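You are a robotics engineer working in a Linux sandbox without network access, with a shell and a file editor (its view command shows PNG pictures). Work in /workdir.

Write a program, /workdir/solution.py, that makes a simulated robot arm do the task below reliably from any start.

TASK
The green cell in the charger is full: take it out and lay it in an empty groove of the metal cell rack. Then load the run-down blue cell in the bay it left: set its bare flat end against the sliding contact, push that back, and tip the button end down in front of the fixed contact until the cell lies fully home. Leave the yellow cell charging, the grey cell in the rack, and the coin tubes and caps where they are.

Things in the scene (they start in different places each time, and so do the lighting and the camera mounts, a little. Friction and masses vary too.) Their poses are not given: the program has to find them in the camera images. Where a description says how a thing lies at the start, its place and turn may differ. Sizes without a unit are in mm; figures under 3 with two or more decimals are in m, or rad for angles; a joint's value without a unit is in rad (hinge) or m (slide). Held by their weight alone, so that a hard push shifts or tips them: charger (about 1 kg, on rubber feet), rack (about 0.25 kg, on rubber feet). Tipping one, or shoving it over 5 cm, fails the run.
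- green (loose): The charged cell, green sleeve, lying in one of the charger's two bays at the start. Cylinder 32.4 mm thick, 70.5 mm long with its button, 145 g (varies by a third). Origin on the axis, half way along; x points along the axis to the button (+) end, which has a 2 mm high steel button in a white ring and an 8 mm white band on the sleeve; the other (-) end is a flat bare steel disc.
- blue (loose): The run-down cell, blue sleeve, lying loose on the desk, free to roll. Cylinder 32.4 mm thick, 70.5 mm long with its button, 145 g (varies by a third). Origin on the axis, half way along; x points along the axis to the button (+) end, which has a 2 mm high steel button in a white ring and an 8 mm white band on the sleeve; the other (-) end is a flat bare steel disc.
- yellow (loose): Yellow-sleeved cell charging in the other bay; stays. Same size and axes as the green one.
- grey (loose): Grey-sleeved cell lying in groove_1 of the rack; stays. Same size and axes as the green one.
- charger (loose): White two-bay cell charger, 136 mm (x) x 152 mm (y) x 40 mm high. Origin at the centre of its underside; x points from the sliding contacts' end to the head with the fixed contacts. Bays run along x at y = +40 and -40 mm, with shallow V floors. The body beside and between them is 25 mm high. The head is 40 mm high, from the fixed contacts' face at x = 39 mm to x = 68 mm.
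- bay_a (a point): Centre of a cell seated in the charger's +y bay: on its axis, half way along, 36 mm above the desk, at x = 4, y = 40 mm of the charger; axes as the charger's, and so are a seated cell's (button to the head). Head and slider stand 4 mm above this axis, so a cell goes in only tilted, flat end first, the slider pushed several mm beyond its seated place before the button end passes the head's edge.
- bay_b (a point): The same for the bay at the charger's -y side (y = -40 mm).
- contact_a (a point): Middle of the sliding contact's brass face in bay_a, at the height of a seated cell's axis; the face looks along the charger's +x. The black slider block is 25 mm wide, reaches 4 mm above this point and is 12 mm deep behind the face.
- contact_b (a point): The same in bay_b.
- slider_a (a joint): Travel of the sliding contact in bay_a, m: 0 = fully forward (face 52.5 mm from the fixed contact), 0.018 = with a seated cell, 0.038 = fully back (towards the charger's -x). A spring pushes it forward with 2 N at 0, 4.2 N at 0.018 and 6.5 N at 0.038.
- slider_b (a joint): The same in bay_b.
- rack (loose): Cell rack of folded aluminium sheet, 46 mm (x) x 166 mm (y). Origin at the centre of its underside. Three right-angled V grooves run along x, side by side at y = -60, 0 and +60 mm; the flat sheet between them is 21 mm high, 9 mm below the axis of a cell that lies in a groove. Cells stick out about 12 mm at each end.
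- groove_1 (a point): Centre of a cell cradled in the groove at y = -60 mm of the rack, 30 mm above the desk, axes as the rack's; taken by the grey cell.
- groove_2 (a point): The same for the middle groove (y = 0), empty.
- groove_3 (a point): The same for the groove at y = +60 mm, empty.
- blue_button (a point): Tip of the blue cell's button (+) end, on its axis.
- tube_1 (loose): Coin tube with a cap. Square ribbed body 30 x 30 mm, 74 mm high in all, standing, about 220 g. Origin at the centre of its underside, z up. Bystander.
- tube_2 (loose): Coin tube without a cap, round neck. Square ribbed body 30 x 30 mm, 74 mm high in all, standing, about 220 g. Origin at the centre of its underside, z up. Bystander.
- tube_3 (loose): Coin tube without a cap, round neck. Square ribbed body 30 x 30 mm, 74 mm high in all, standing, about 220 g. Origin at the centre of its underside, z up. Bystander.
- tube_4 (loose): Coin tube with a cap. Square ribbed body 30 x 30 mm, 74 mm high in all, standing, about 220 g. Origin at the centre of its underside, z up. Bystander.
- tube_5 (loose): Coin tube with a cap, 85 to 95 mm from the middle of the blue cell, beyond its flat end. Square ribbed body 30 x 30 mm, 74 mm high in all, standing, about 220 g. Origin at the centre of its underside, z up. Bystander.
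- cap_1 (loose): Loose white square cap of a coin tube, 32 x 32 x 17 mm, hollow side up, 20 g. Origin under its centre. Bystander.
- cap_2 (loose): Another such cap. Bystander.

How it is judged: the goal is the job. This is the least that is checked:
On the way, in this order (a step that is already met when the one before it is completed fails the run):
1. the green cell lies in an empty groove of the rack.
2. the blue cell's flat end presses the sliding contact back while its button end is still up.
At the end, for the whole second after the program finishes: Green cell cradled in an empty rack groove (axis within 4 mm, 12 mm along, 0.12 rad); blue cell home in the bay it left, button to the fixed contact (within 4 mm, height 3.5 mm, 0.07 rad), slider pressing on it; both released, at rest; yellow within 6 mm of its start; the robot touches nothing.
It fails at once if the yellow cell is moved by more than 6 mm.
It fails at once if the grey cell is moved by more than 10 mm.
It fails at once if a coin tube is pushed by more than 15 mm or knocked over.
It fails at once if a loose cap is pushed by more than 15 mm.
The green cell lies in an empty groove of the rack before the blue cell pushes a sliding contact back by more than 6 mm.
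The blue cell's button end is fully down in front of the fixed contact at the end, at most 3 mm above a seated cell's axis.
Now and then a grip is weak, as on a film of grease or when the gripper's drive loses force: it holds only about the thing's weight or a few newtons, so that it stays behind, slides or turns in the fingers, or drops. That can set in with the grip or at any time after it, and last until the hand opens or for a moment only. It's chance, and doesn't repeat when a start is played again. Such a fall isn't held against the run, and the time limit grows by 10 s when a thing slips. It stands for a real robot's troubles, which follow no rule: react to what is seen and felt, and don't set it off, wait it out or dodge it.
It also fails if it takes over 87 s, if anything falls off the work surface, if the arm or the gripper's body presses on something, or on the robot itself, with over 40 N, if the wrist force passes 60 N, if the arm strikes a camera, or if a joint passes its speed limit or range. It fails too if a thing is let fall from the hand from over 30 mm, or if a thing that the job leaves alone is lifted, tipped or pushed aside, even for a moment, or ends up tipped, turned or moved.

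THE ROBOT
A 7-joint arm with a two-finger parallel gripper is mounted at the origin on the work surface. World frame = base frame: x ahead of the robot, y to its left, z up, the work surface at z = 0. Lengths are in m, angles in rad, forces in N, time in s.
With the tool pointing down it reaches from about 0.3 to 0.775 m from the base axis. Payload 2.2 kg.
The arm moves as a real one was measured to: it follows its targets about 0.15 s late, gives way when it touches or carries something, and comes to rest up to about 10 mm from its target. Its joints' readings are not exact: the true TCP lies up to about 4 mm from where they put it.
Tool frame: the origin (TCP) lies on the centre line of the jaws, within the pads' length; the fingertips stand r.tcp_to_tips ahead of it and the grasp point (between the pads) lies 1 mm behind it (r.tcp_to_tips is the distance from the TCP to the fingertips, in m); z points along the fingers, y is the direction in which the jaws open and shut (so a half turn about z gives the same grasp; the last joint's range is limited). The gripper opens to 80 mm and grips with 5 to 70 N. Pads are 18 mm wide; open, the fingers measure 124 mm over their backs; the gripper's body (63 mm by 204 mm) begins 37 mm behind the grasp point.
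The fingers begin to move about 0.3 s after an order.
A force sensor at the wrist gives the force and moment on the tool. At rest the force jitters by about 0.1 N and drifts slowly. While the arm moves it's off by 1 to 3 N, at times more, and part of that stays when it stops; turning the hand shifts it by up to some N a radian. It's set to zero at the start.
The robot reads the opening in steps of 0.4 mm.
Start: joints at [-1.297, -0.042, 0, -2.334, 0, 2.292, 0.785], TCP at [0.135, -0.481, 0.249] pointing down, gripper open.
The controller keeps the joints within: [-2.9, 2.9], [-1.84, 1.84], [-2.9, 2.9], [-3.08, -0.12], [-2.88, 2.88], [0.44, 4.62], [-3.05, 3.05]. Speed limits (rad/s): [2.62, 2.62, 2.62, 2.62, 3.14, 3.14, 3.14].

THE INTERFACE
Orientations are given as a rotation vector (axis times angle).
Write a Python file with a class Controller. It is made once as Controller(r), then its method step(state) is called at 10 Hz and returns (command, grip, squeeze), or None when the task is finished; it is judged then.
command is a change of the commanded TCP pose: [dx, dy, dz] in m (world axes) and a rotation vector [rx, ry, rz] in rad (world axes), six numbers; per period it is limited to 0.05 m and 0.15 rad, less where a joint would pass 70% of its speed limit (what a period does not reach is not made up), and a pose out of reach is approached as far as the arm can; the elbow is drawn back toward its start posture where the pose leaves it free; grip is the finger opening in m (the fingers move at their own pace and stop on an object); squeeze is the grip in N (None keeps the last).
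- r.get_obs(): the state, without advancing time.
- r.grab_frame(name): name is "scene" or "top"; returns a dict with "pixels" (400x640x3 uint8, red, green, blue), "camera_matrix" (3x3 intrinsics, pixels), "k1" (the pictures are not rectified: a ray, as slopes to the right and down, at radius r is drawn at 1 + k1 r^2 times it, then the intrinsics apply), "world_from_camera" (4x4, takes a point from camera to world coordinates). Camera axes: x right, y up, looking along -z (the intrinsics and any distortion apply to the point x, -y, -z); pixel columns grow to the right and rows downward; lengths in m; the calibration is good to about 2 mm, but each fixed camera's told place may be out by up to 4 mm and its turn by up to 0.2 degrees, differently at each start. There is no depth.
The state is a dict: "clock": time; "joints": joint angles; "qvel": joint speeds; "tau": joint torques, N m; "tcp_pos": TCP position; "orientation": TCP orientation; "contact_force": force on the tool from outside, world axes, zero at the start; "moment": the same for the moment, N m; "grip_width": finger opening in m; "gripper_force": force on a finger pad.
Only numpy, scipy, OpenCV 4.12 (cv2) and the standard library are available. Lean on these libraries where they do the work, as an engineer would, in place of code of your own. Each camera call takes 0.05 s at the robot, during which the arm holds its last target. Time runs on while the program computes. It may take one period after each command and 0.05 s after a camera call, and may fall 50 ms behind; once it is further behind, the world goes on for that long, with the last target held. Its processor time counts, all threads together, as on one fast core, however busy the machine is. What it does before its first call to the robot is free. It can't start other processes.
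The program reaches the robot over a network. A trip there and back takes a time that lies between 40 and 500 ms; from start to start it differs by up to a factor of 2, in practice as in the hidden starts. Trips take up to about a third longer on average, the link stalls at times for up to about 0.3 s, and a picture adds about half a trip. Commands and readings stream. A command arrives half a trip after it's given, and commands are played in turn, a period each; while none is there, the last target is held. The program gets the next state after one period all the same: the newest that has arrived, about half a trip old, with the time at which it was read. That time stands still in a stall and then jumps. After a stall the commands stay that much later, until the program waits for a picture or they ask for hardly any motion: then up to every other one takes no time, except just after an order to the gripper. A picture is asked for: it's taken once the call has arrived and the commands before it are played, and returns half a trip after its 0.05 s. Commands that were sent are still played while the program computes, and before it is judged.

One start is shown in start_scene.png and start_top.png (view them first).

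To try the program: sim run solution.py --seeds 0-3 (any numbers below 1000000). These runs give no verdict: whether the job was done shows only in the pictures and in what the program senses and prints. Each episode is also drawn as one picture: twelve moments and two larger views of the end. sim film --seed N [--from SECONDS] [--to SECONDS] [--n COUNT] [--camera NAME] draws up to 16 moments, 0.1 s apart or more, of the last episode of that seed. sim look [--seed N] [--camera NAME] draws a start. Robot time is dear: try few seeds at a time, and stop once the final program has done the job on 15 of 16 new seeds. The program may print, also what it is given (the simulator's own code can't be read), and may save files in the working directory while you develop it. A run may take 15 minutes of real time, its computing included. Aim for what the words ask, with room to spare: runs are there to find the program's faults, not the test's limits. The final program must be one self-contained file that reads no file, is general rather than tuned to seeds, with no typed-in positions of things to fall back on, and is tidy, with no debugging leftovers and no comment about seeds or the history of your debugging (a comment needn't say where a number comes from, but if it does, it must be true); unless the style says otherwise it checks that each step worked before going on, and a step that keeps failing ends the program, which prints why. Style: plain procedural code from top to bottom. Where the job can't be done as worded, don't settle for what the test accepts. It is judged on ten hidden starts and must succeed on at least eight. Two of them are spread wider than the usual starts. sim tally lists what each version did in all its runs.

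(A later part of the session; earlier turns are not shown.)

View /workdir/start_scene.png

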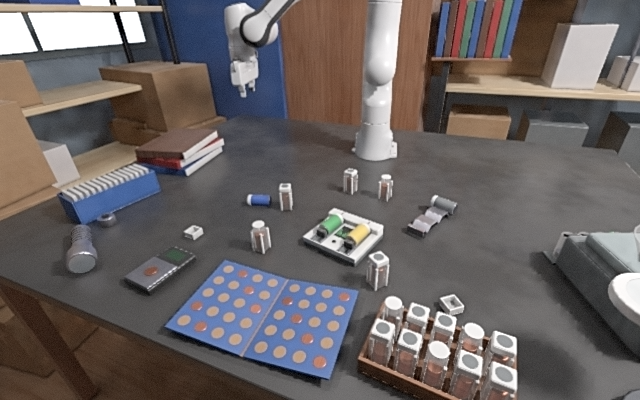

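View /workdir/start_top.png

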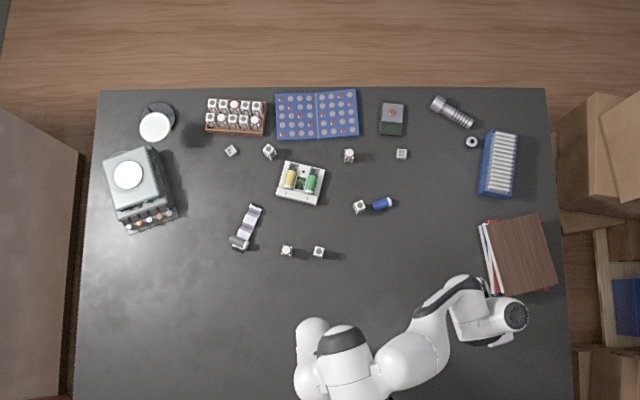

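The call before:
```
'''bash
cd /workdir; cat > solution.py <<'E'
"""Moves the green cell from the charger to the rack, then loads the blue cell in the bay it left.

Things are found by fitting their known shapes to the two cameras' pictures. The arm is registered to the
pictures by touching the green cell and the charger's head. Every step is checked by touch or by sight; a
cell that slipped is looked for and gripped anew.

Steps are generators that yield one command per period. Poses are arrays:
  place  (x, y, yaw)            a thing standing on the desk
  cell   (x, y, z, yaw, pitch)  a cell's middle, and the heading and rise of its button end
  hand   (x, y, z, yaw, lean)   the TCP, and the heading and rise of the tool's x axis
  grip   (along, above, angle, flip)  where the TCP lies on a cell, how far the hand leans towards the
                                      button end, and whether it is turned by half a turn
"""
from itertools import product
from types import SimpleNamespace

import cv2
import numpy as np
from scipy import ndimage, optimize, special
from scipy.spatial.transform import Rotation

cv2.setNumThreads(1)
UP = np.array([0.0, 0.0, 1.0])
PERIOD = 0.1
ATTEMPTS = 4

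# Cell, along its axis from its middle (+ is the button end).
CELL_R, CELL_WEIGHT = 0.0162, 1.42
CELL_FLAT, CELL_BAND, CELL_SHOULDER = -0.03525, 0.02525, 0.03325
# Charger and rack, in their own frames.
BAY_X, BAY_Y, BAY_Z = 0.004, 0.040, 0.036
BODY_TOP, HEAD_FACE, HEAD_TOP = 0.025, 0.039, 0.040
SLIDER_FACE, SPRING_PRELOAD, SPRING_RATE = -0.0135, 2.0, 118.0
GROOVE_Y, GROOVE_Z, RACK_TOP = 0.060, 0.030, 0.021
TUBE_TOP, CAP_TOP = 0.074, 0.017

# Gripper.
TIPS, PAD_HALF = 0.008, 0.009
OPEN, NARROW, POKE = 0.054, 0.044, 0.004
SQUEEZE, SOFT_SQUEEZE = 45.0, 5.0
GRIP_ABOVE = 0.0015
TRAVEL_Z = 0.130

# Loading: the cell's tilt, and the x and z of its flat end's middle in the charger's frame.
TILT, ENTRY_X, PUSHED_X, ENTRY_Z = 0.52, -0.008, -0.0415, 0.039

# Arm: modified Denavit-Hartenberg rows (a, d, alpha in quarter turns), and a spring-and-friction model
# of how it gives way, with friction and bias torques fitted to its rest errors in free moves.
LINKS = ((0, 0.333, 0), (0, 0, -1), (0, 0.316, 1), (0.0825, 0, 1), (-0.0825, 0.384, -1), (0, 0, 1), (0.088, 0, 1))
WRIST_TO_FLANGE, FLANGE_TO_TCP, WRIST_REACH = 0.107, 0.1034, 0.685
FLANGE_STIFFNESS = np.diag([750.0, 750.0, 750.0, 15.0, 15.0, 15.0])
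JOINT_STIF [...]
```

```text
0 7 12 [0.  1.5 0.  1. ] 0.054 60 [ 84.6 224.3] [ 0.   1.5 10.   0. ] 0.054 [39.9 89.1 57.6 81.7 91.9] [206.  98.] 1.15 0.22
1 9 15 [0.  1.5 0.  1. ] 0.054 60 [12.1 69.3] [ 0.   1.5 10.   1. ] 0.054 [51.  19.8  9.5 11.8 19. ] [220.  93.] 1.16 0.17
2 7 14 [0.  1.5 0.  1. ] 0.054 60 [64.4 78.8] [ 0.   1.5 10.   1. ] 0.054 [46.8 68.3 79.8 66.7 56.6] [213.  76.] 1.08 0.20
3 7 13 [0.  1.5 0.  1. ] 0.054 60 [ 46.  110.2] [ 0.   1.5 10.   0. ] 0.054 [37.6 50.7 35.  44.5 49.4] [237.  59.] 1.06 0.18
4 8 14 [0.  1.5 0.  1. ] 0.054 60 [ 96.2 148.3] [ 0.   1.5 10.   1. ] 0.054 [39.  96.9 98.9 96.3 96.3] [243.  80.] 1.02 0.15
5 7 12 [0.  1.5 0.  1. ] 0.054 60 [ 70.  143.1] [ 0.   1.5 10.   1. ] 0.054 [38.2 75.3 43.8 67.1 76.6] [202.  63.] 0.93 0.15
6 8 13 [0.  1.5 0.  1. ] 0.054 0 [15.  52.2] [ 0.   1.5 15.   0. ] 0.054 [47.7 27.1 12.6 17.7 27.1] [195.  69.] 1.00 0.29
7 7 13 [0.  1.5 0.  1. ] 0.054 60 [ 84.3 105.7] [ 0.   1.5 10.   1. ] 0.054 [38.7 88.7 66.  82.2 90. ] [229.  76.] 1.05 0.16
8 8 14 [0.  1.5 0.  1. ] 0.054 60 [89.9 99.4] [ 0.   1.5 10.   1. ] 0.054 [ 33.5  91.9 124.   91.8  81.7] [173.  65.] 1.04 0.18
9 7 13 [0.  1.5 0.  1. ] 0.054 60 [ 81.1 105.5] [ 0.   1.5 10.   1. ] 0.054 [44.8 85.8 54.2 78.2 88.4] [201.  74.] 1.00 0.14
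10 7 13 [ 0.   1.5 15.   1. ] 0.054 60 [ 6.3 81.5] [ 0.   1.5 20.   1. ] 0.054 [48.  15.9 15.9  5.   8.5] [197.  77.] 0.96 0.30
Traceback (most recent call last):
  File "/workdir/dev/off.py", line 18, in <module>
    g2=choose_grip(arm,d,'blue',[(plan,0.)],.15)
  File "/workdir/solution.py", line 801, in choose_grip
    raise Failure(f"the {colour} cell cannot be gripped within reach and clear of other things")
solution.Failure: the blue cell cannot be gripped within reach and clear of other things
```

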